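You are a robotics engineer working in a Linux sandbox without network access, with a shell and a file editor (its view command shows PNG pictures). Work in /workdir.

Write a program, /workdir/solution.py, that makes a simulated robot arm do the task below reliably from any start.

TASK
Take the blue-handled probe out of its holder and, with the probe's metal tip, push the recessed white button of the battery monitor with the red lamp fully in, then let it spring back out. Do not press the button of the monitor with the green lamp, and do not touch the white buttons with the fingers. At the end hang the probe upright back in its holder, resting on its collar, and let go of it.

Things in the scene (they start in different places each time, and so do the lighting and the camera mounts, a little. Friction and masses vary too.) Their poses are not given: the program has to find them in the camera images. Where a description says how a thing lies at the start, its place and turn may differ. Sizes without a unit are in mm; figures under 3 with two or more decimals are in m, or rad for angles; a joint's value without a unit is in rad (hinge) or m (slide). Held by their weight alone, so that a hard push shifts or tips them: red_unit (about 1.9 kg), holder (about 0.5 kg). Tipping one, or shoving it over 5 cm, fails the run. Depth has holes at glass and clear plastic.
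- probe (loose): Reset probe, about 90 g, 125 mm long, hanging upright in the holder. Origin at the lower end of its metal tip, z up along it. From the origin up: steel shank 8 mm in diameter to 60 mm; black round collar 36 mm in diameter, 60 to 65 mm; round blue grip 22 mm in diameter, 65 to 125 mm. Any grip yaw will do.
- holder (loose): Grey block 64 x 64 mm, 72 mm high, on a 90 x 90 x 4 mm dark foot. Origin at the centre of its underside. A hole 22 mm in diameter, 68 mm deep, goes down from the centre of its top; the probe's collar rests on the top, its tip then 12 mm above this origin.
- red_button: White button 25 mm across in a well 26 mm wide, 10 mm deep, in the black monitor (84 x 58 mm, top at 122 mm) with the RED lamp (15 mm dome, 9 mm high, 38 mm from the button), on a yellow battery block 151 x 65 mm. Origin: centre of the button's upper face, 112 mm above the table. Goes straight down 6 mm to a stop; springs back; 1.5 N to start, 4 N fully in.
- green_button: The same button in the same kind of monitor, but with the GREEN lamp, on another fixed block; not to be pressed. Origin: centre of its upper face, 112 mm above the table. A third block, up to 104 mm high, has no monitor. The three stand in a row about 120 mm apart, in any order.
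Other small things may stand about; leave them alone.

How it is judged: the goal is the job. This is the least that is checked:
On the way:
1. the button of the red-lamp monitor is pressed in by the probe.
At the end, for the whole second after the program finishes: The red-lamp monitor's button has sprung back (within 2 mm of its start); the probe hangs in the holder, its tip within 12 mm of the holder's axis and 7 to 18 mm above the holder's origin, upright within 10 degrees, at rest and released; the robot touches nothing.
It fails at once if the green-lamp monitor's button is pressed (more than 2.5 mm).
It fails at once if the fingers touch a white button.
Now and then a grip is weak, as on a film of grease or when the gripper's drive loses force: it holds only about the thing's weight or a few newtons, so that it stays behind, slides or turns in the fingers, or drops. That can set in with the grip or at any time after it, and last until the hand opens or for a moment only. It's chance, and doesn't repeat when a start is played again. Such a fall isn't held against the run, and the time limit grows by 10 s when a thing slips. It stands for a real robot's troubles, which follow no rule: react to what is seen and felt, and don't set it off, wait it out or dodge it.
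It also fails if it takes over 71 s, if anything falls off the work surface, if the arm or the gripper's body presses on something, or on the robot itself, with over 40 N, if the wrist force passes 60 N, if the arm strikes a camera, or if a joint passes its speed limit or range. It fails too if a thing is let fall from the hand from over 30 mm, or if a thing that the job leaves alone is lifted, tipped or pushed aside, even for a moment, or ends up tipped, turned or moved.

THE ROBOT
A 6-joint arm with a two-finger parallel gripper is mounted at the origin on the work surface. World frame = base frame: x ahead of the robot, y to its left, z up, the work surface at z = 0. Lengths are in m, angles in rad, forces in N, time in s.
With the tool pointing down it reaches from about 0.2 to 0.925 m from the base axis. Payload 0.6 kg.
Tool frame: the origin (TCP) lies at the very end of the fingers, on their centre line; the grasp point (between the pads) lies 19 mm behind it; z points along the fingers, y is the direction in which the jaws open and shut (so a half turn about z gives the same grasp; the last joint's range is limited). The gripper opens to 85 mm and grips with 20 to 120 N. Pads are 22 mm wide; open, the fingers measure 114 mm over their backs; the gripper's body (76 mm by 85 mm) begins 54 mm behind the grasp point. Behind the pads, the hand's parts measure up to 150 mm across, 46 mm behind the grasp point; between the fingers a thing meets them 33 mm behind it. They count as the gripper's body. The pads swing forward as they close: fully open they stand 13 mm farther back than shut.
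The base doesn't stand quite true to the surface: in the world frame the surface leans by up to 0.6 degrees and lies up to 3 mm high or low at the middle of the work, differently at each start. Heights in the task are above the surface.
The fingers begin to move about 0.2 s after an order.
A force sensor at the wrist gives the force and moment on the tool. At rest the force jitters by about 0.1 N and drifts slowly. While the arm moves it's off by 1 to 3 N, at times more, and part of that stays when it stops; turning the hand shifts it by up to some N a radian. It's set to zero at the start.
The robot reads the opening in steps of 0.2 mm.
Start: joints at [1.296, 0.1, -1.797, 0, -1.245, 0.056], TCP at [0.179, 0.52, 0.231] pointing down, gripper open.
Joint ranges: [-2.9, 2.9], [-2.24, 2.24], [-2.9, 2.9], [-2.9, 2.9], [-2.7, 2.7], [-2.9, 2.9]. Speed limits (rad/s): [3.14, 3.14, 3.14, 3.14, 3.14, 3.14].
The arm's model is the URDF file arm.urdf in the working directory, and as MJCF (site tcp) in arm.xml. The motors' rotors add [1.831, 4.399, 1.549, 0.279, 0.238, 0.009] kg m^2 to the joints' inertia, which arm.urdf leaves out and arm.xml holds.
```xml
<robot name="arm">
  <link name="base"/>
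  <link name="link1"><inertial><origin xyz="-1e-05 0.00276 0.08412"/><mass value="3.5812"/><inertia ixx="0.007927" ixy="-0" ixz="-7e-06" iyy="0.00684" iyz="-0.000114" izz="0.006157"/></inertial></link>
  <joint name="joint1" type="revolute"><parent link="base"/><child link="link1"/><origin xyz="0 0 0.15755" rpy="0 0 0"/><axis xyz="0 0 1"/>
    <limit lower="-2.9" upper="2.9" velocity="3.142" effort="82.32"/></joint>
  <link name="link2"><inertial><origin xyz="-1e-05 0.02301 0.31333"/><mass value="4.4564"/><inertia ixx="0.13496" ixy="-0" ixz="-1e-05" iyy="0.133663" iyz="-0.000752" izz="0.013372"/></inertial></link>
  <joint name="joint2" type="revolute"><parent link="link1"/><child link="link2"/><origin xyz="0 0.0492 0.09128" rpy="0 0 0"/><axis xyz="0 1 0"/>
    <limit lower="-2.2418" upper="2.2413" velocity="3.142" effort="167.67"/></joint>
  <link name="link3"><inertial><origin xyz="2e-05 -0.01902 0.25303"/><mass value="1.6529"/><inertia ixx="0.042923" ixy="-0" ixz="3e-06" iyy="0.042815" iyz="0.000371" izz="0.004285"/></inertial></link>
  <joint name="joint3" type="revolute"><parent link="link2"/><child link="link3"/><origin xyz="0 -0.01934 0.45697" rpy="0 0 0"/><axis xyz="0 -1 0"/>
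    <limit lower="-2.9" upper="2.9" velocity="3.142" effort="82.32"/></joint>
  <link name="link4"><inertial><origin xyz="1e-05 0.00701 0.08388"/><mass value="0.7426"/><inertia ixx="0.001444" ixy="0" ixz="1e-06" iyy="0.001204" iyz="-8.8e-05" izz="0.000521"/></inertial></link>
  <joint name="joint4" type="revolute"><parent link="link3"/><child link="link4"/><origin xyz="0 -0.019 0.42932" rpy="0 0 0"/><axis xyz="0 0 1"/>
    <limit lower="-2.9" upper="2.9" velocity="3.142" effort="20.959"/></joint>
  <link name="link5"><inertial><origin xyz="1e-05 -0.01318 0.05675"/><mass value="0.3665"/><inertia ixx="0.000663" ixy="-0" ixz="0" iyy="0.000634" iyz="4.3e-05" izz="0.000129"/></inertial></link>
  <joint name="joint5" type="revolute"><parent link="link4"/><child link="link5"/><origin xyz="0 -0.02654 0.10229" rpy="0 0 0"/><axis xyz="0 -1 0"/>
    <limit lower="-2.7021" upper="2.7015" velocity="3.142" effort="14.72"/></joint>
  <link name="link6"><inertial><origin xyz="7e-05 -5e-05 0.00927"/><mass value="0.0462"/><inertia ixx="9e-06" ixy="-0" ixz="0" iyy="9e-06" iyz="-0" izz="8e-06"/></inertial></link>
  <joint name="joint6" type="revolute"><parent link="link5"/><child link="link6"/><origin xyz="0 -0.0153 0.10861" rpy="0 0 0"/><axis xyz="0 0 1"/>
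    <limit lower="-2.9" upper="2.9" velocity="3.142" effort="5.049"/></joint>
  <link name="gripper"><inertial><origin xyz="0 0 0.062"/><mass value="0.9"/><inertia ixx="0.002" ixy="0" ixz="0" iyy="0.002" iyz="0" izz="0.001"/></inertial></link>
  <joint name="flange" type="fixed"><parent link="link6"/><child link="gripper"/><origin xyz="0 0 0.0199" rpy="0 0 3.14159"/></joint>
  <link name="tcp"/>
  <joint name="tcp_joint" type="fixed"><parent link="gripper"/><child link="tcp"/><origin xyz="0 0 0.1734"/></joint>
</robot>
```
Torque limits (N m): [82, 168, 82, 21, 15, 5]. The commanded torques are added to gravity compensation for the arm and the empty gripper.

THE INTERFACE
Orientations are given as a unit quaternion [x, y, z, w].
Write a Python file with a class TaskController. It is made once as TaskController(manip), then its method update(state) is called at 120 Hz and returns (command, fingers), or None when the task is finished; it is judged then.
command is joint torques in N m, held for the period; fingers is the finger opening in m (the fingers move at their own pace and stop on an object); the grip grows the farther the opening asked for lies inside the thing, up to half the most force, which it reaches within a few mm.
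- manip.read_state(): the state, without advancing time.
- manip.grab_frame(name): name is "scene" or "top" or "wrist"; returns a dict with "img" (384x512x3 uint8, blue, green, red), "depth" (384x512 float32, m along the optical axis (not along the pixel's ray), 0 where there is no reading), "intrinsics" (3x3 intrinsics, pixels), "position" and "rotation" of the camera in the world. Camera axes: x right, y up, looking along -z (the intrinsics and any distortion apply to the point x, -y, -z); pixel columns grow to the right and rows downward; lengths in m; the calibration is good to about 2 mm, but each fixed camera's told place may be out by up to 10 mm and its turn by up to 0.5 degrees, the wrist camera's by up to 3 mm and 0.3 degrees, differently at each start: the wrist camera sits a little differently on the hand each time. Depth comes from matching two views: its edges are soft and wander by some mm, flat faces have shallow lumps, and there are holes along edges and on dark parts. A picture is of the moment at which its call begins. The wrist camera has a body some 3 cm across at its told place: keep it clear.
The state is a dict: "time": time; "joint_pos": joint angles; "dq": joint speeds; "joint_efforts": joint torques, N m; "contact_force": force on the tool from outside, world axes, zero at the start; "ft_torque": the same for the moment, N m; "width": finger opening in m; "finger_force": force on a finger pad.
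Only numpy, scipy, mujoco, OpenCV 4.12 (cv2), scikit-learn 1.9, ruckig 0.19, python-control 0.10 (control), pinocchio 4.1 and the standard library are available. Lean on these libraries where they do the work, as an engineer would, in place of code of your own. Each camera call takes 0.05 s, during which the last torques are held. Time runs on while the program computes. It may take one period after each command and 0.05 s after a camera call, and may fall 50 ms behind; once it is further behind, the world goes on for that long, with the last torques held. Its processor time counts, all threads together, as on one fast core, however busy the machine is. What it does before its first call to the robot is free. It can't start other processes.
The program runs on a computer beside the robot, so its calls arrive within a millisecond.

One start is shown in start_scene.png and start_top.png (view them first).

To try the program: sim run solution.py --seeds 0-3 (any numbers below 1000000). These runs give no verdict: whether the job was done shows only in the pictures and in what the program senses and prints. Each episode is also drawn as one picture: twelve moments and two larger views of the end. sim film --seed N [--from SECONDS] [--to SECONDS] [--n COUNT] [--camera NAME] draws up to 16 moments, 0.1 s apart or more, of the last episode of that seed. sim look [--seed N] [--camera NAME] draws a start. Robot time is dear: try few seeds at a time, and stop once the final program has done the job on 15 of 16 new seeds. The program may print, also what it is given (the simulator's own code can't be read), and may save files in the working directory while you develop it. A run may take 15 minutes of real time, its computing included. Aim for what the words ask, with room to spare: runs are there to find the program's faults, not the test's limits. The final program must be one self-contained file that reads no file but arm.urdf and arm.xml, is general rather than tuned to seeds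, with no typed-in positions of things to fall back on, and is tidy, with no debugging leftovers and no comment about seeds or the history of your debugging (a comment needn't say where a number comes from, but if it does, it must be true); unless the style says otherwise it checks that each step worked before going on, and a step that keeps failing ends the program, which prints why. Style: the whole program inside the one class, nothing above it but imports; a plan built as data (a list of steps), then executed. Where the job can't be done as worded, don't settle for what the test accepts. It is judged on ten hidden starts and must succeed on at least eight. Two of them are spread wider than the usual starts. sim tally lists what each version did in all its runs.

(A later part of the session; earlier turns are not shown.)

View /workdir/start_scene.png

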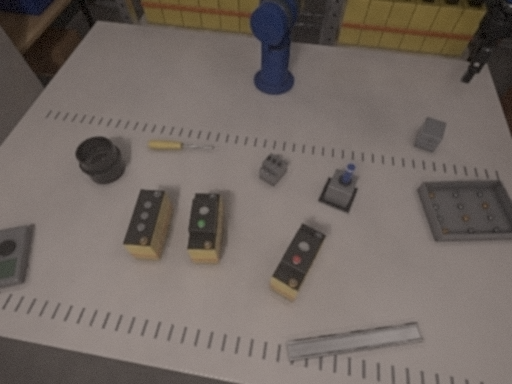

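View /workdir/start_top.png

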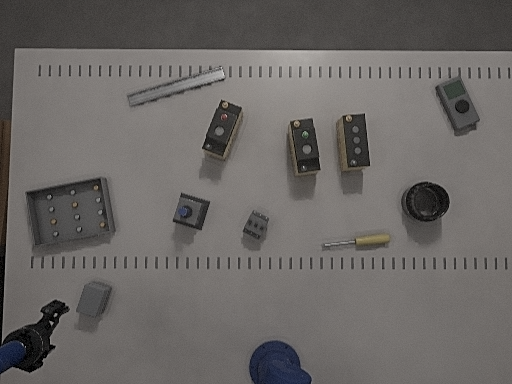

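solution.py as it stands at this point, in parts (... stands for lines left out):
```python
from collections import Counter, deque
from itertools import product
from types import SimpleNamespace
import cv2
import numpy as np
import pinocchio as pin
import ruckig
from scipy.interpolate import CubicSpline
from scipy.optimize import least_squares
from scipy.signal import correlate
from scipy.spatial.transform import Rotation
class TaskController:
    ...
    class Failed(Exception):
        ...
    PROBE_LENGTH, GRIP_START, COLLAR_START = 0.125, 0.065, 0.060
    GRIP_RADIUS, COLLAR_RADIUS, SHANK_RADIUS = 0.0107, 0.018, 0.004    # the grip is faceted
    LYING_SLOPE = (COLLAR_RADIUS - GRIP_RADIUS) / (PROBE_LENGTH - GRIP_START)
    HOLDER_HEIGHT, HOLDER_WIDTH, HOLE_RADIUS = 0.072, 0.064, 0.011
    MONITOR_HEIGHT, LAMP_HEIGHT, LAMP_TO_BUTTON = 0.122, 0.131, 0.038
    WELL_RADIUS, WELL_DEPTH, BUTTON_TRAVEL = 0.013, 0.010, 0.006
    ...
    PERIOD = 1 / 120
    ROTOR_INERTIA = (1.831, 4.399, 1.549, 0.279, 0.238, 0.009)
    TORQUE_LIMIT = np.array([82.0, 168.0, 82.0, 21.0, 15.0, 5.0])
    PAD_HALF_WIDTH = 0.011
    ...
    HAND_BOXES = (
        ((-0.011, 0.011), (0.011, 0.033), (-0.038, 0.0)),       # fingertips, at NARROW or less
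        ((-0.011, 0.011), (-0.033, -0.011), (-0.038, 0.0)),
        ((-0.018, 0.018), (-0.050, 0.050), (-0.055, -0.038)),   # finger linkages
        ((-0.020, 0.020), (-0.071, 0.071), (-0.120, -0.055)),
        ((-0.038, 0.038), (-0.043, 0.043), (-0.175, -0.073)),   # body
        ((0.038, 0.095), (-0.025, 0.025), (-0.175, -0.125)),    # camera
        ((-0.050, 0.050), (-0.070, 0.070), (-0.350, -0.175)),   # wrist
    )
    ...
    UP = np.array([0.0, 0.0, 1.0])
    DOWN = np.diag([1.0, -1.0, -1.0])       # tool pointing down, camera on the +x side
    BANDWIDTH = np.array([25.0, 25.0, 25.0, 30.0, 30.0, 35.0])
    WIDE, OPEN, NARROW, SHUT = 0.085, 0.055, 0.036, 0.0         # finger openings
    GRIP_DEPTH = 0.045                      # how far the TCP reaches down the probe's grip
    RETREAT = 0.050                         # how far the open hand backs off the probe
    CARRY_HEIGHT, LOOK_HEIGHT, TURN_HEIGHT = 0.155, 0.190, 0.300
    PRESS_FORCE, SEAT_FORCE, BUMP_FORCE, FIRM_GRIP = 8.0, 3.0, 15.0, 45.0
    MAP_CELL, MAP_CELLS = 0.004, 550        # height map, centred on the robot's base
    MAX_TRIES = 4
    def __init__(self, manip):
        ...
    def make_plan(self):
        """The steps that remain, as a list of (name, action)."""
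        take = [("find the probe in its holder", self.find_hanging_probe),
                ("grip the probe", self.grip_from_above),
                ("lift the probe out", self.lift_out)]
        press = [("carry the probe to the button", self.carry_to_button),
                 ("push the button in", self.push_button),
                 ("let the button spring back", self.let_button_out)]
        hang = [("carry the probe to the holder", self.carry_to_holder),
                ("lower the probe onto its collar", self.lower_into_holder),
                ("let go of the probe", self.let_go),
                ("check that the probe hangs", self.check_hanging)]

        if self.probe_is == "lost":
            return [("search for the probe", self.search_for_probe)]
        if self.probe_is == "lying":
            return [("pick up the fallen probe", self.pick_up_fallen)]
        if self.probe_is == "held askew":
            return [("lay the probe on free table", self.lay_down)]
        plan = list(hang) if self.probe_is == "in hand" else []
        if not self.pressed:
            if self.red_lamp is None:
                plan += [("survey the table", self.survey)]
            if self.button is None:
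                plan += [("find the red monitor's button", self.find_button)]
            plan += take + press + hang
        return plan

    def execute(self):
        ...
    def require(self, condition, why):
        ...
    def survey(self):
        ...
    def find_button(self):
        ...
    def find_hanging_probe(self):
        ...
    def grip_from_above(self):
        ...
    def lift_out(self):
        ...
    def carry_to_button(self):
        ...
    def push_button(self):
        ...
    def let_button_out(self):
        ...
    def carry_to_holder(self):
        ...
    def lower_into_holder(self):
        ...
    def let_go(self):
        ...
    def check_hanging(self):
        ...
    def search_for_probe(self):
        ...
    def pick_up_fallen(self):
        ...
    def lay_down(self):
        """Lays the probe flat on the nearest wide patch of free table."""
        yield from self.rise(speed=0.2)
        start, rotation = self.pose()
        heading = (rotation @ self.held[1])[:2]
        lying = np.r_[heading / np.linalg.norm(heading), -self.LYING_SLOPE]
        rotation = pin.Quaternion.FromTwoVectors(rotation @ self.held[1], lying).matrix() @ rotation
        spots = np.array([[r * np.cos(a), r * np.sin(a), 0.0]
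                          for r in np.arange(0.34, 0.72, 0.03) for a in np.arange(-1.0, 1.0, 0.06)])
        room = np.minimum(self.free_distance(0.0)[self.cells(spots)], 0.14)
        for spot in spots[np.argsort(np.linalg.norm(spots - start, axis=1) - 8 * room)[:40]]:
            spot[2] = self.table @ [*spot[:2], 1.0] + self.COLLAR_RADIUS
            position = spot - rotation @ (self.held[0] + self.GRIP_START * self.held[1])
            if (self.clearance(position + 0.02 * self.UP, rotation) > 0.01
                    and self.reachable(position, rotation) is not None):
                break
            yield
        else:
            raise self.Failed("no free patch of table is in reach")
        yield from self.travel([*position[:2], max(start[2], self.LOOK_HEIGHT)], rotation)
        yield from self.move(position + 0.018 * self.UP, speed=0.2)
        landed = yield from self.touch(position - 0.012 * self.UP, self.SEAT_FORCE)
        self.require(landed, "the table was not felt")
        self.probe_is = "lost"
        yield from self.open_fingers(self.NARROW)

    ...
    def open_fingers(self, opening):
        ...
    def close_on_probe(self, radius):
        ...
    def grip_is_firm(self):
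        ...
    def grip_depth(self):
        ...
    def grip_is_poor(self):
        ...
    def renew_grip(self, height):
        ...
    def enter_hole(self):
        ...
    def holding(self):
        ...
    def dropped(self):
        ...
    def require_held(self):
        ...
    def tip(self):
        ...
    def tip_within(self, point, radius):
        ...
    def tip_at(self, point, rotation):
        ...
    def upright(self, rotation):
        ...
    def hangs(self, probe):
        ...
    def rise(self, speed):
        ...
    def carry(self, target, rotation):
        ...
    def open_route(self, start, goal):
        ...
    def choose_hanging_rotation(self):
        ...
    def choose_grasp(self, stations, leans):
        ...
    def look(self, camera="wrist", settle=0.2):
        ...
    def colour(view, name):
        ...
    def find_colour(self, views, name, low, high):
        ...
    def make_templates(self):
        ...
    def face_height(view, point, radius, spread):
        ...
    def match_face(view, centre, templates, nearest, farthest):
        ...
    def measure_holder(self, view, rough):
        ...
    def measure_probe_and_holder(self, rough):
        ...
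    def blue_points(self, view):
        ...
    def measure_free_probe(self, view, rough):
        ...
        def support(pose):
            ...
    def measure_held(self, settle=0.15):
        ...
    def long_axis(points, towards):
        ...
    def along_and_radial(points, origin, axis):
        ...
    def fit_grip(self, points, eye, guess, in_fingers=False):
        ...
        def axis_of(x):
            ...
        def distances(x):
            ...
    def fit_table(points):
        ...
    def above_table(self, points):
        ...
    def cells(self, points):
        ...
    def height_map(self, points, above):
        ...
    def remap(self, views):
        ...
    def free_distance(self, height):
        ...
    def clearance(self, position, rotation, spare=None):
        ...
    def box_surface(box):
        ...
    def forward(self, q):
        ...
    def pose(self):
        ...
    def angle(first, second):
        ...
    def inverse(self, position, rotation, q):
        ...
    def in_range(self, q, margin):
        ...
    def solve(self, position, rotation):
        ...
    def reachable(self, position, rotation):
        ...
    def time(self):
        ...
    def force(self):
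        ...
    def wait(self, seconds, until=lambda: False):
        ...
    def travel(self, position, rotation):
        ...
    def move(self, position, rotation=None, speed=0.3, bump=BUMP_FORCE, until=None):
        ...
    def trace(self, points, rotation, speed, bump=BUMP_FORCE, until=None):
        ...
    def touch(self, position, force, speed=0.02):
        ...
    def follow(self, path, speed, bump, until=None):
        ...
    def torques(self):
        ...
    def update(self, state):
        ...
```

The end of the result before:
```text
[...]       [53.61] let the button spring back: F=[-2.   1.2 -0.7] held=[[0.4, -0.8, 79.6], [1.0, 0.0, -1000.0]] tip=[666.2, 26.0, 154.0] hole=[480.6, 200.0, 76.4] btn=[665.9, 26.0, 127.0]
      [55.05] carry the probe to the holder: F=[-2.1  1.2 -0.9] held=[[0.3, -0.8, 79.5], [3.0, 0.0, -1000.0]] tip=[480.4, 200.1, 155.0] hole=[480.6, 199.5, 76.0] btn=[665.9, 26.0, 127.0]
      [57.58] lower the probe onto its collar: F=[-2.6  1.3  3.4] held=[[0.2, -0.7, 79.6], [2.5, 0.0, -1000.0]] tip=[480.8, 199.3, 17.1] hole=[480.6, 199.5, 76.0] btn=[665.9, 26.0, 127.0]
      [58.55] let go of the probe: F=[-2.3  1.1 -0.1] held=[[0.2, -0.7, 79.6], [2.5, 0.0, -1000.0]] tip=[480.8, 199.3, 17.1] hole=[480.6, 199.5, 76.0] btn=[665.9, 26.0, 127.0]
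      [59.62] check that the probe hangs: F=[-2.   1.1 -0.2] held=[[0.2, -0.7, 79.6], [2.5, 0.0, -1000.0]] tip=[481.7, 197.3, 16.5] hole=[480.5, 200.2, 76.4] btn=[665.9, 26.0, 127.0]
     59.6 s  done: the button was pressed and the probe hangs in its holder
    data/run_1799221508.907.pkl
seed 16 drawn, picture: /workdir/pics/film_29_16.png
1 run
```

```bash
cd /workdir; python - <<'E'
s=open('solution.py').read()
def rep(a,b):
    global s
    assert s.count(a)==1,(s.count(a),a)
    s=s.replace(a,b)
rep('''        """Lays the probe flat on the nearest wide patch of free table."""''','''        """Lays the probe on a wide patch of free table, its top end not pointing at the robot."""''')
rep('''        lying = np.r_[heading /''','''        outward = start[:2] / np.linalg.norm(start[:2])
        heading -= min(0.0, heading @ outward) * outward
        lying = np.r_[heading /''')
open('solution.py','w').write(s)
E
. inj.sh; inj "carry the probe to the button" 0.15 16 | cut -c1-150 | grep -v match;  sed -n 480,900p solution.py; awk 'length>110' solution.py
```

```text
seed 16: ran (61.09 s, 0.17 s of it while the program computed)
  peaks (forces smoothed over 0.04 s; joint_speed as a share of its limit): {'wrist_N': 8.8, 'joint_speed': 0.61}
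  printed:
      [ 0.13] survey the table: F=[-0.  0. -0.] held=None tip=None hole=None btn=None
      [ 3.66] find the red monitor's button: F=[-1.9  1.2 -0. ] held=None tip=None hole=None btn=[665.9, 26.0, 127.0]
      [ 4.94] find the probe in its holder: F=[-2.   0.8 -0.1] held=None tip=[478.1, 198.9, 16.5] hole=[480.2, 200.1, 76.4] btn=[665.9, 26.0, 127.0]
      [ 6.80] grip the probe: F=[-1.9  1.4  4. ] held=[[0.9, -0.7, 79.4], [-3.1, 0.0, -1000.0]] tip=[479.0, 199.7, 17.2] hole=[480.2, 200.1, 76.4] btn
      [ 7.97] lift the probe out: F=[-1.8  1.  -1.1] held=[[0.6, -0.6, 79.5], [-0.1, 0.0, -1000.0]] tip=[478.5, 199.4, 154.9] hole=[480.2, 200.1, 76.4
      8.8 s  could not carry the probe to the button: the probe has slipped out of the fingers
      [11.97] search for the probe: F=[-1.7  1.2 -0. ] held=[[0.6, -0.6, 79.5], [-0.1, 0.0, -1000.0]] tip=[687.5, 148.5, 28.8] hole=[481.7, 200.1, 75.
      [19.39] pick up the fallen probe: F=[ 1.5  2.1 -1.2] held=[[93.5, -0.6, -6.1], [-1000.0, 0.0, 0.6]] tip=[690.8, 147.1, 171.8] hole=[481.7, 200.1
     19.5 s  could not carry the probe to the holder: held like this, the hand has no room beside the holder
      [22.69] lay the probe on free table: F=[ 1.5  1.9 -0.3] held=[[93.5, -0.6, -6.1], [-1000.0, 0.0, 0.6]] tip=[690.8, 147.1, 171.8] hole=[481.7, 20
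      [28.93] search for the probe: F=[-2.   1.2  0.2] held=[[93.5, -0.6, -6.1], [-1000.0, 0.0, 0.6]] tip=[600.1, 239.6, 28.7] hole=[482.7, 200.1, 76.
      [36.37] pick up the fallen probe: F=[ 1.2  2.1 -1.5] held=[[87.2, -0.6, 18.0], [-966.2, 0.0, -257.9]] tip=[606.5, 237.1, 170.4] hole=[482.7, 200
      [39.52] carry the probe to the holder: F=[1.  2.3 1.5] held=[[87.8, -0.6, 17.9], [-966.4, 0.0, -256.9]] tip=[482.5, 200.3, 154.4] hole=[482.7, 2
      [42.03] lower the probe onto its collar: F=[1.3 2.  2.9] held=[[86.8, -0.5, 17.8], [-965.7, 0.0, -259.5]] tip=[483.4, 200.2, 19.0] hole=[482.7, 
      [43.02] let go of the probe: F=[1.2 1.8 2.2] held=[[86.8, -0.5, 17.8], [-965.7, 0.0, -259.5]] tip=[483.4, 200.2, 19.0] hole=[482.7, 200.1, 76.3]
      [46.53] check that the probe hangs: F=[-2.2  1.1  0.2] held=[[86.8, -0.5, 17.8], [-965.7, 0.0, -259.5]] tip=[482.1, 198.4, 16.6] hole=[480.6, 20
      [47.01] find the probe in its holder: F=[-1.9  1.5  0.3] held=[[86.8, -0.5, 17.8], [-965.7, 0.0, -259.5]] tip=[482.2, 198.2, 16.6] hole=[480.6, 
      [48.88] grip the probe: F=[-1.9  1.5  4.2] held=[[0.5, -0.8, 79.5], [0.2, 0.0, -1000.0]] tip=[483.1, 200.0, 17.1] hole=[480.6, 200.0, 76.4] btn=
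      [50.04] lift the probe out: F=[-2.2  1.4 -1.1] held=[[0.8, -0.8, 79.6], [-3.2, 0.0, -1000.0]] tip=[483.1, 200.1, 154.9] hole=[480.6, 200.0, 76.4
      [51.48] carry the probe to the button: F=[-2.   1.3 -0.8] held=[[0.1, -0.7, 79.6], [3.4, 0.0, -1000.0]] tip=[665.2, 25.8, 155.0] hole=[480.6, 20
     52.9 s  pushed: tip +0.2 mm from the button's stop, hard contact
      [52.88] push the button in: F=[-3.5  1.3  9. ] held=[[0.0, -0.7, 79.5], [4.6, 0.0, -1000.0]] tip=[666.3, 25.9, 111.3] hole=[480.6, 200.0, 76.4] 
      [53.61] let the button spring back: F=[-2.   1.2 -0.7] held=[[0.4, -0.8, 79.6], [1.0, 0.0, -1000.0]] tip=[666.2, 26.0, 154.0] hole=[480.6, 200.0
      [55.05] carry the probe to the holder: F=[-2.1  1.2 -0.9] held=[[0.3, -0.8, 79.5], [3.0, 0.0, -1000.0]] tip=[480.4, 200.1, 155.0] hole=[480.6, 1
      [57.58] lower the probe onto its collar: F=[-2.6  1.3  3.4] held=[[0.2, -0.7, 79.6], [2.5, 0.0, -1000.0]] tip=[480.8, 199.3, 17.1] hole=[480.6, 
      [58.55] let go of the probe: F=[-2.3  1.1 -0.1] held=[[0.2, -0.7, 79.6], [2.5, 0.0, -1000.0]] tip=[480.8, 199.3, 17.1] hole=[480.6, 199.5, 76.0]
      [59.62] check that the probe hangs: F=[-2.   1.1 -0.2] held=[[0.2, -0.7, 79.6], [2.5, 0.0, -1000.0]] tip=[481.7, 197.3, 16.5] hole=[480.5, 200.2
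     59.6 s  done: the button was pressed and the probe hangs in its holder
    data/run_1799221613.779.pkl
seed 16 drawn, picture: /workdir/pics/film_30_16.png
1 run
        curves = curves.reshape(-1, len(s), 3)
        points = curves[:, 1:].reshape(-1, 3)
        rate = 1 + 100.0 * (np.abs(np.hypot(points[:, 0], points[:, 1]) - 0.55) > 0.27)
        for height, weight in ((0.0, 2.0), (0.085, 5.0)):
            rate += weight * np.exp(-(self.free_distance(height)[self.cells(points)] / 0.07) ** 2)
        if self.green_lamp is not None:
            rate += 10.0 * (np.linalg.norm((points - self.green_lamp)[:, :2], axis=1) < 0.07)
        steps = np.diff(curves, axis=1)
        lengths = np.linalg.norm(steps, axis=2)
        bends = np.linalg.norm(np.diff(steps / lengths[..., None], axis=1), axis=2)
        sharpest = (bends / lengths[:, 1:]).max(axis=1)
        cost = (rate.reshape(lengths.shape) * lengths).sum(axis=1) + 10.0 * (sharpest > 15.0)
        best = np.argmin(cost)
        covered = np.r_[0.0, np.cumsum(lengths[best])]
        return CubicSpline(covered, curves[best])(np.linspace(0, covered[-1], 20))

    def choose_hanging_rotation(self):
        """A hand rotation that holds the probe upright, in reach and clear of the holder's neighbours."""
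        nominal = self.upright(self.DOWN)
        if self.angle(nominal, self.DOWN) < 0.3:
            return nominal
        options = []
        for yaw in np.radians(np.arange(0, 360, 20)):
            rotation = pin.exp3(yaw * self.UP) @ nominal
            seated = self.tip_at(self.hole - self.COLLAR_START * self.UP, rotation)
            room = min(self.clearance(seated - back * rotation[:, 2], rotation, spare=self.hole)
                       for back in (0.0, self.RETREAT))
            q = self.reachable(seated, rotation) if room > 0.01 else None
            if q is not None:
                options.append((np.abs(q - self.q_ref).max() - 30 * min(room, 0.04), yaw, rotation))
            yield
        if not options:
            self.probe_is = "held askew"
            raise self.Failed("held like this, the hand has no room beside the holder")
        return min(options)[-1]

    def choose_grasp(self, stations, leans):
        """The best (position, rotation, radius gripped) that clears the surroundings, or None.

        Stations are distances from the tip; a lean is the angle between hand and probe in degrees.
        The first of each is preferred.
        """
        tip, axis = self.probe
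        under = np.cross(axis, np.cross(-self.UP, axis) if axis[2] < 0.98 else [0, 1, 0])
        under /= np.linalg.norm(under)
        rolls = (0, 15, -15, 30, -30) if axis[2] < 0.7 else range(-180, 180, 30)
        options = []
        for lean, roll, flip in product(np.radians(leans), np.radians(rolls), (1, -1)):
            across = pin.exp3(roll * axis) @ under
            z = np.sin(lean) * across - np.cos(lean) * axis
            y = flip * np.cross(across, axis)
            rotation = np.column_stack([np.cross(y, z), y, z])
            if z[2] > -0.5:
                continue
            for along, depth in product(stations, (0.018, 0.011, 0.005, 0.0)):
                bite = depth * np.sin(lean) + self.PAD_HALF_WIDTH * abs(np.cos(lean))
                position = tip + along * axis + depth * z
                if bite > 0.0045 and self.clearance(position, rotation) > 0.003:
                    camera_low = rotation[2, 0] < -0.1
                    cost = (0.8 * abs(lean - np.radians(leans[0])) + 10 * abs(along - stations[0])
                            + 0.7 * abs(roll) + 0.1 * self.angle(self.DOWN, rotation)
                            + 0.4 * camera_low - 100 * min(bite, 0.011))
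                    radius = self.GRIP_RADIUS if along > self.GRIP_START else self.SHANK_RADIUS
                    options.append((cost, len(options), position, rotation, radius))
                    break
            yield
        for _, _, position, rotation, radius in sorted(options):
            if self.reachable(position, rotation) is not None:
                return position, rotation, radius
            yield
        return None

    # ---------------------------------------------------------- perception

    def look(self, camera="wrist", settle=0.2):
        """A picture with a world point for each pixel; `solid` leaves out holes and smeared edges."""
        yield from self.wait(settle)
        hand = self.forward(self.manip.read_state()["joint_pos"])
        frame = self.manip.grab_frame(camera)
        depth, intrinsics = frame["depth"], frame["intrinsics"]
        window = np.ones((3, 3), np.uint8)
        step = cv2.dilate(depth, window) - cv2.erode(np.where(depth > 0, depth, np.float32(9)), window)
        solid = (depth > 0) & (step < 0.05 * depth)
        depth = np.where(depth > 0, depth, cv2.morphologyEx(depth, cv2.MORPH_CLOSE, np.ones((7, 7))))
        to_world = Rotation.from_quat(frame["rotation"]).as_matrix() @ self.DOWN @ np.linalg.inv(intrinsics)
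        rows, columns = np.indices(depth.shape, np.float32)
        points = cv2.transform(cv2.merge([columns * depth, rows * depth, depth]),
                               np.column_stack([to_world, frame["position"]]))
        image = cv2.GaussianBlur(frame["img"], (3, 3), 0).astype(np.float32)
        sample = image[::8, ::8].reshape(-1, 3) + 1
        sample = sample[sample.sum(axis=1) >= np.median(sample.sum(axis=1))]
        tint = np.median(sample / sample.mean(axis=1, keepdims=True), axis=0)
        yield
        return SimpleNamespace(points=points, solid=solid, image=image / tint, hand=hand,
                               origin=frame["position"], to_pixel=np.linalg.inv(to_world))

    @staticmethod
    def colour(view, name):
        """How strongly each pixel has the colour, whatever its brightness."""
        blue, green, red = cv2.split(view.image)
        if name == "red":       # orange and yellow count against it
            excess = red - np.maximum(green, blue) - np.abs(green - blue)
        elif name == "green":
            excess = green - np.maximum(red, blue)
        else:
            excess = blue - np.maximum(red, green)
        return excess / (blue + green + red + 30)

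    def find_colour(self, views, name, low, high):
        """The spot between two heights with most of the colour in all the views together."""
        spots = []
        for view in views:
            score = self.colour(view, name)
            _, labels, stats, _ = cv2.connectedComponentsWithStats(np.uint8(score > 0.045))
            for label in np.flatnonzero(stats[:, cv2.CC_STAT_AREA] >= 5)[1:]:
                left, top, width, height, _ = stats[label]
                box = np.s_[top:top + height, left:left + width]
                own = labels[box] == label
                points, scores = view.points[box][own], score[box][own]
                x, y, z = points.T
                fits = (z > low) & (z < high) & (np.hypot(x, y) > 0.15) & (np.hypot(x, y) < 1.0)
                on_the_arm = np.mean(z > high + 0.05) > 0.1
                if fits.sum() >= 5 and not on_the_arm:
                    spots.append((np.median(points[fits], axis=0), scores[fits].max() * min(fits.sum(), 30)))
        if not spots:
            return None
        places, weights = map(np.array, zip(*spots))
        together = np.linalg.norm(places[:, None] - places, axis=2) < 0.05
        group = together[np.argmax(together @ weights)]
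        return np.average(places[group], axis=0, weights=weights[group])

    def make_templates(self):
        """Plan views at 1 mm a pixel: +1 on a top face and -1 where it must fall away."""
        x, y = np.mgrid[-54:55, -54:55] / 1000
        radius = np.hypot(x, y)
        well = np.where(radius < self.WELL_RADIUS, -1, radius < self.WELL_RADIUS + 0.006)
        holders = []
        for yaw in np.radians(np.arange(0, 90, 5)):
            cos, sin = np.cos(yaw), np.sin(yaw)
            outside = np.maximum(abs(cos * x + sin * y), abs(cos * y - sin * x)) - self.HOLDER_WIDTH / 2
            face = (outside < 0) & (radius > self.HOLE_RADIUS)
            holders.append(np.float32(np.where(face, 1, -1) * (outside < 0.006)))
        return np.float32(well), holders

    @staticmethod
    def face_height(view, point, radius, spread):
        """Height of the level face seen round the point, or None."""
        offset = view.points - np.float32(point)
        near = (view.solid & (np.hypot(offset[..., 0], offset[..., 1]) < radius)
                & (np.abs(offset[..., 2]) < spread))
        return float(np.median(view.points[near][:, 2])) if near.sum() > 30 else None

    @staticmethod
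    def match_face(view, centre, templates, nearest, farthest):
        """Score (1 at best) and place of the best template on the level face through `centre`."""
        border = len(templates[0]) // 2
        size = round(1000 * farthest) + border
        x, y = np.mgrid[-size:size + 1, -size:size + 1] / 1000
        plane = np.dstack([x, y, np.zeros_like(x)]) + centre
        pixels = (plane - view.origin) @ view.to_pixel.T
        heights = np.where(view.solid, view.points[..., 2] - np.float32(centre[2]), np.float32(1))
        heights = cv2.remap(heights, np.float32(pixels[..., :2] / pixels[..., 2:]), None,
                            cv2.INTER_NEAREST, borderValue=1.0)
        face = np.float32(np.abs(heights) < 0.003) - np.float32(heights < -0.005)
        scores = np.max([correlate(face, template, "valid", "fft") / np.abs(template).sum()
                         for template in templates], axis=0)
        inner = np.s_[border:-border, border:-border]
        distance = np.hypot(x, y)[inner]
        scores[(distance < nearest) | (distance > farthest)] = -1
        return scores.max(), plane[inner][scores > scores.max() - 0.005].mean(axis=0)

    def measure_holder(self, view, rough):
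        """Updates the hole's place, and returns True, if enough of the holder's top is in view."""
        top = self.face_height(view, rough, radius=0.04, spread=0.008)
        if top is None:
            return False
        score, hole = self.match_face(view, [*rough[:2], top], self.holder_templates, 0.0, 0.03)
        if score > 0.4:
            self.hole = hole
        return score > 0.4

    def measure_probe_and_holder(self, rough):
        view = yield from self.look()
        self.probe = yield from self.measure_free_probe(view, np.r_[rough[:2], self.HOLDER_HEIGHT + 0.04])
        yield
        self.measure_holder(view, self.probe[0] + self.COLLAR_START * self.probe[1])
        self.require(self.hole is not None, "no holder is seen under the probe")

    def blue_points(self, view):
        blue = cv2.erode(np.uint8(self.colour(view, "blue") > 0.04), np.ones((3, 3), np.uint8))
        return view.points[view.solid & (blue > 0)].astype(float)

    def measure_free_probe(self, view, rough):
        """Pose of the probe whose grip is near `rough`; the collar and shank tell its ends apart."""
        points = self.blue_points(view)
        points = points[np.linalg.norm(points - rough, axis=1) < 0.075]
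        self.require(len(points) > 60, "no blue grip under the wrist camera")
        fits = []
        for guess in (self.UP, self.long_axis(points, self.UP)):
            yield
            fits.append(self.fit_grip(points, view.origin, guess))
        share, tip, axis = max(fits, key=lambda fit: fit[0])
        self.require(share > 0.6, "what is blue there has not the shape of the grip")
        if axis[2] > 0.9:
            return tip, axis
        yield
        around = view.points[view.solid]
        around = around[np.linalg.norm(around - np.float32(rough), axis=1) < 0.15]

        def support(pose):
            along, radial = self.along_and_radial(around, *pose)
            collar = (along > 0.057) & (along < 0.069) & (radial > 0.013) & (radial < 0.020)
            shank = (along > 0.0) & (along < 0.057) & (radial < self.SHANK_RADIUS + 0.002)
            raised = around[:, 2] > pose[0][2] + along * pose[1][2] - 0.004
            return np.sum((collar | shank) & raised)

        return max((tip, axis), (tip + (self.PROBE_LENGTH + self.GRIP_START) * axis, -axis), key=support)

    def measure_held(self, settle=0.15):
        """Measures how the probe sits in the fingers now, and returns the view."""
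        view = yield from self.look(settle=settle)
        position, rotation = view.hand
        points = (self.blue_points(view) - position) @ rotation
        points = points[(np.abs(points[:, 1]) < 0.035) & (np.linalg.norm(points, axis=1) < 0.075)]
        if len(points) < 60:
            yield from self.wait(0.3, self.dropped)
        self.require_held()
        self.require(len(points) >= 60, "it is not seen between the fingers")
        eye = (view.origin - position) @ rotation
        share, tip, axis = self.fit_grip(points, eye, self.held[1], in_fingers=True)
        if share < 0.75:        # it may have turned a long way
            guess = self.long_axis(points, self.held[1])
            share, tip, axis = max((share, tip, axis), self.fit_grip(points, eye, guess, in_fingers=True),
                                   key=lambda fit: fit[0])
        self.require(share > 0.5, "its pose in the fingers cannot be made out")
        self.slipped = abs(tip[2] - self.held[0][2]) > 0.002 or axis @ self.held[1] < np.cos(0.06)
        self.held = tip, axis
        self.probe = position + rotation @ tip, rotation @ axis
        yield
        return view

    @staticmethod
    def long_axis(points, towards):
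        axis = np.linalg.eigh(np.cov(points.T))[1][:, -1]
        return axis if axis @ towards > 0 else -axis

    @staticmethod
    def along_and_radial(points, origin, axis):
        along = (points - origin) @ axis
        return along, np.linalg.norm(points - origin - along[:, None] * axis, axis=1)

    def fit_grip(self, points, eye, guess, in_fingers=False):
        """Fits the grip's cylinder to points seen from `eye`: (share of points on it, tip, axis)."""
        points = points[::max(1, len(points) // 400)]
        basis = pin.Quaternion.FromTwoVectors(self.UP, guess).matrix()
        half = (self.PROBE_LENGTH - self.GRIP_START) / 2
        centre = points.mean(axis=0)
        sight = (centre - eye) / np.linalg.norm(centre - eye)
        centre += self.GRIP_RADIUS * (sight - (sight @ guess) * guess)      # the axis is behind what is seen
        low, high = np.percentile((points - centre) @ guess, [1, 99])
        centre += (high - half if high - low < 1.5 * half else (low + high) / 2) * guess

        def axis_of(x):
            axis = basis @ [x[3], x[4], 1.0]
            return axis / np.linalg.norm(axis)

        def distances(x):
            along, radial = self.along_and_radial(points, x[:3], axis_of(x))
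            return np.maximum(np.abs(along) - half, radial - self.GRIP_RADIUS)

        x = np.r_[centre, 0.0, 0.0]
        for loss, scale in (("soft_l1", 0.002), ("cauchy", 0.0007)):
            x = least_squares(distances, x, loss=loss, f_scale=scale, x_scale=[0.01] * 3 + [0.3] * 2,
                              ftol=1e-4, max_nfev=25).x
        axis = axis_of(x)
        if in_fingers and abs(axis[1]) < 0.07:      # lying flat on the pads, it is square to the jaws
            axis = axis * [1, 0, 1] / np.hypot(axis[0], axis[2])
        return np.mean(np.abs(distances(x)) < 0.0015), x[:3] - (self.GRIP_START + half) * axis, axis

    # ---------------------------------------------------------- height map

    @staticmethod
    def fit_table(points):
        """Coefficients of the surface z = a x + b y + c."""
        points = points[(np.abs(points[:, 2]) < 0.03) & (np.hypot(points[:, 0], points[:, 1]) < 0.85)][::23]
        terms = np.column_stack([points[:, :2], np.ones(len(points))])
        keep = np.ones(len(points), bool)
        for _ in range(4):
            plane = np.linalg.lstsq(terms[keep], points[keep, 2], rcond=None)[0]
            error = np.abs(terms @ plane - points[:, 2])
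            keep = error < 3 * np.median(error[keep])
        return plane

    def above_table(self, points):
        return points[:, 2] - self.table[0] * points[:, 0] - self.table[1] * points[:, 1] - self.table[2]

    def cells(self, points):
        index = np.int32(points[:, :2] / self.MAP_CELL + self.MAP_CELLS / 2)
        return tuple(np.clip(index, 0, self.MAP_CELLS - 1).T)

    def height_map(self, points, above):
        """Heights over the surface of what stands on it; anything taller than the task's things is the robot."""
        heights = self.above_table(points)
        keep = (heights > above) & (heights < self.LAMP_HEIGHT + 0.02)
        grid = np.zeros((self.MAP_CELLS, self.MAP_CELLS), np.float32)
        np.maximum.at(grid, self.cells(points[keep]), np.float32(heights[keep]))
        return cv2.morphologyEx(grid, cv2.MORPH_CLOSE, np.ones((3, 3)))

    def remap(self, views):
        """Renews the map with what the wrist camera sees, leaving out the fallen probe."""
        for view in views:
            points = view.points[view.solid & (view.points[..., 2] < self.LAMP_HEIGHT + 0.02)]
            self.table = self.fit_table(points)
            yield
            seen = np.zeros(self.obstacles.shape, bool)
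            seen[self.cells(points)] = True
            along, radial = self.along_and_radial(points, *self.probe)
            probe = (np.abs(along - self.PROBE_LENGTH / 2) < 0.07) & (radial < self.COLLAR_RADIUS + 0.003)
            yield
            self.obstacles[seen] = self.height_map(points[~probe], above=0.006)[seen]
            yield
        self.obstacles = cv2.medianBlur(self.obstacles, 3)

    def free_distance(self, height):
        """For each cell, the distance to the nearest thing taller than `height`."""
        free = np.uint8(cv2.medianBlur(self.obstacles, 5) <= height)
        return self.MAP_CELL * cv2.distanceTransform(free, cv2.DIST_L2, 3)

    def clearance(self, position, rotation, spare=None):
        """Least height of the hand over the map, leaving out the parts just over the point `spare`."""
        points = self.hand_points @ rotation.T + position
        if spare is not None:
            points = points[np.linalg.norm(points[:, :2] - spare[:2], axis=1) > 0.06]
        rows, columns = self.cells(points)
        row, column = max(rows.min() - 1, 0), max(columns.min() - 1, 0)
        grown = cv2.dilate(self.obstacles[row:rows.max() + 2, column:columns.max() + 2], np.ones((3, 3)))
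        return np.min(self.above_table(points) - grown[rows - row, columns - column])

    @staticmethod
    def box_surface(box):
        axes = [np.linspace(low, high, int((high - low) / 0.011) + 2) for low, high in box]
        points = np.array(list(product(*axes)))
        return points[np.isclose(points[:, :, None], box).any(axis=(1, 2))]

    # ---------------------------------------------------------- kinematics

    def forward(self, q):
        pin.framesForwardKinematics(self.model, self.data, q)
        frame = self.data.oMf[self.tcp]
        return frame.translation.copy(), frame.rotation.copy()

    def pose(self):
        """The commanded position and rotation of the tool."""
        return self.forward(self.q_ref)

    @staticmethod
    def angle(first, second):
        return np.linalg.norm(pin.log3(first.T @ second))

    def inverse(self, position, rotation, q):
        """Joint angles for the pose, by Newton's method from q, or None."""
        for _ in range(25):
            at, turned = self.forward(q)
            error = np.concatenate([position - at, pin.log3(rotation @ turned.T)])
            if np.abs(error).max() < 1e-6:
                return q
            jacobian = pin.computeFrameJacobian(self.model, self.data, q, self.tcp, pin.LOCAL_WORLD_ALIGNED)
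            step = np.linalg.solve(jacobian.T @ jacobian + 1e-6 * np.eye(6), jacobian.T @ error)
            q = q + step / max(1.0, np.abs(step).max() / 0.5)
        return None

    def in_range(self, q, margin):
        return q is not None and np.all(np.abs(q) < self.model.upperPositionLimit - margin)

    def solve(self, position, rotation):
        """Joint angles for the pose with the elbow up and the wrist bent as at the start, or None."""
        azimuth = np.arctan2(position[1], position[0])
        for twist in (0.0, 1.3, -1.3):
            q = np.array([azimuth, 0.5, -1.7, twist, -1.1, 0.0])
            turn = self.forward(q)[1].T @ rotation
            q[5] = np.arctan2(turn[1, 0] - turn[0, 1], turn[0, 0] + turn[1, 1])
            q = self.inverse(position, rotation, q)
            if q is not None:
                q = (q + np.pi) % (2 * np.pi) - np.pi
                if self.in_range(q, 0.15) and q[2] < 0 and q[4] < -0.25:
                    return q
        return None

    def reachable(self, position, rotation):
        """Joint angles high above the pose, if the hand can come straight down to it, or None."""
        wrist = position - 0.3 * rotation[:, 2]
        if np.hypot(*wrist[:2]) < 0.22:     # too near the robot's own column
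            return None
        high = q = self.solve(np.r_[position[:2], self.TURN_HEIGHT], rotation)
        for z in np.linspace(self.TURN_HEIGHT, position[2], 6):
            q = None if q is None else self.inverse(np.r_[position[:2], z], rotation, q)
            if not (self.in_range(q, 0.15) and -2.0 < q[4] < -0.25):
                return None
        return high

    # -------------------------------------------------------------- motion

    @property
    def time(self):
        return self.state["time"]

    @property
    def force(self):
        return np.mean(self.forces, axis=0)

    def wait(self, seconds, until=lambda: False):
        end = self.time + seconds
        while self.time < end and not until():
            yield
        return until()

    def travel(self, position, rotation):
        """Goes to a pose above the things; large turns of the hand are made high up, in joint space."""
        yield from self.rise(speed=0.2)
        if self.angle(self.pose()[1], rotation) > 0.35:
            goal = self.solve(np.r_[position[:2], self.TURN_HEIGHT], rotation)
        """Heights over the surface of what stands on it; anything taller than the task's things is the robot."""
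```

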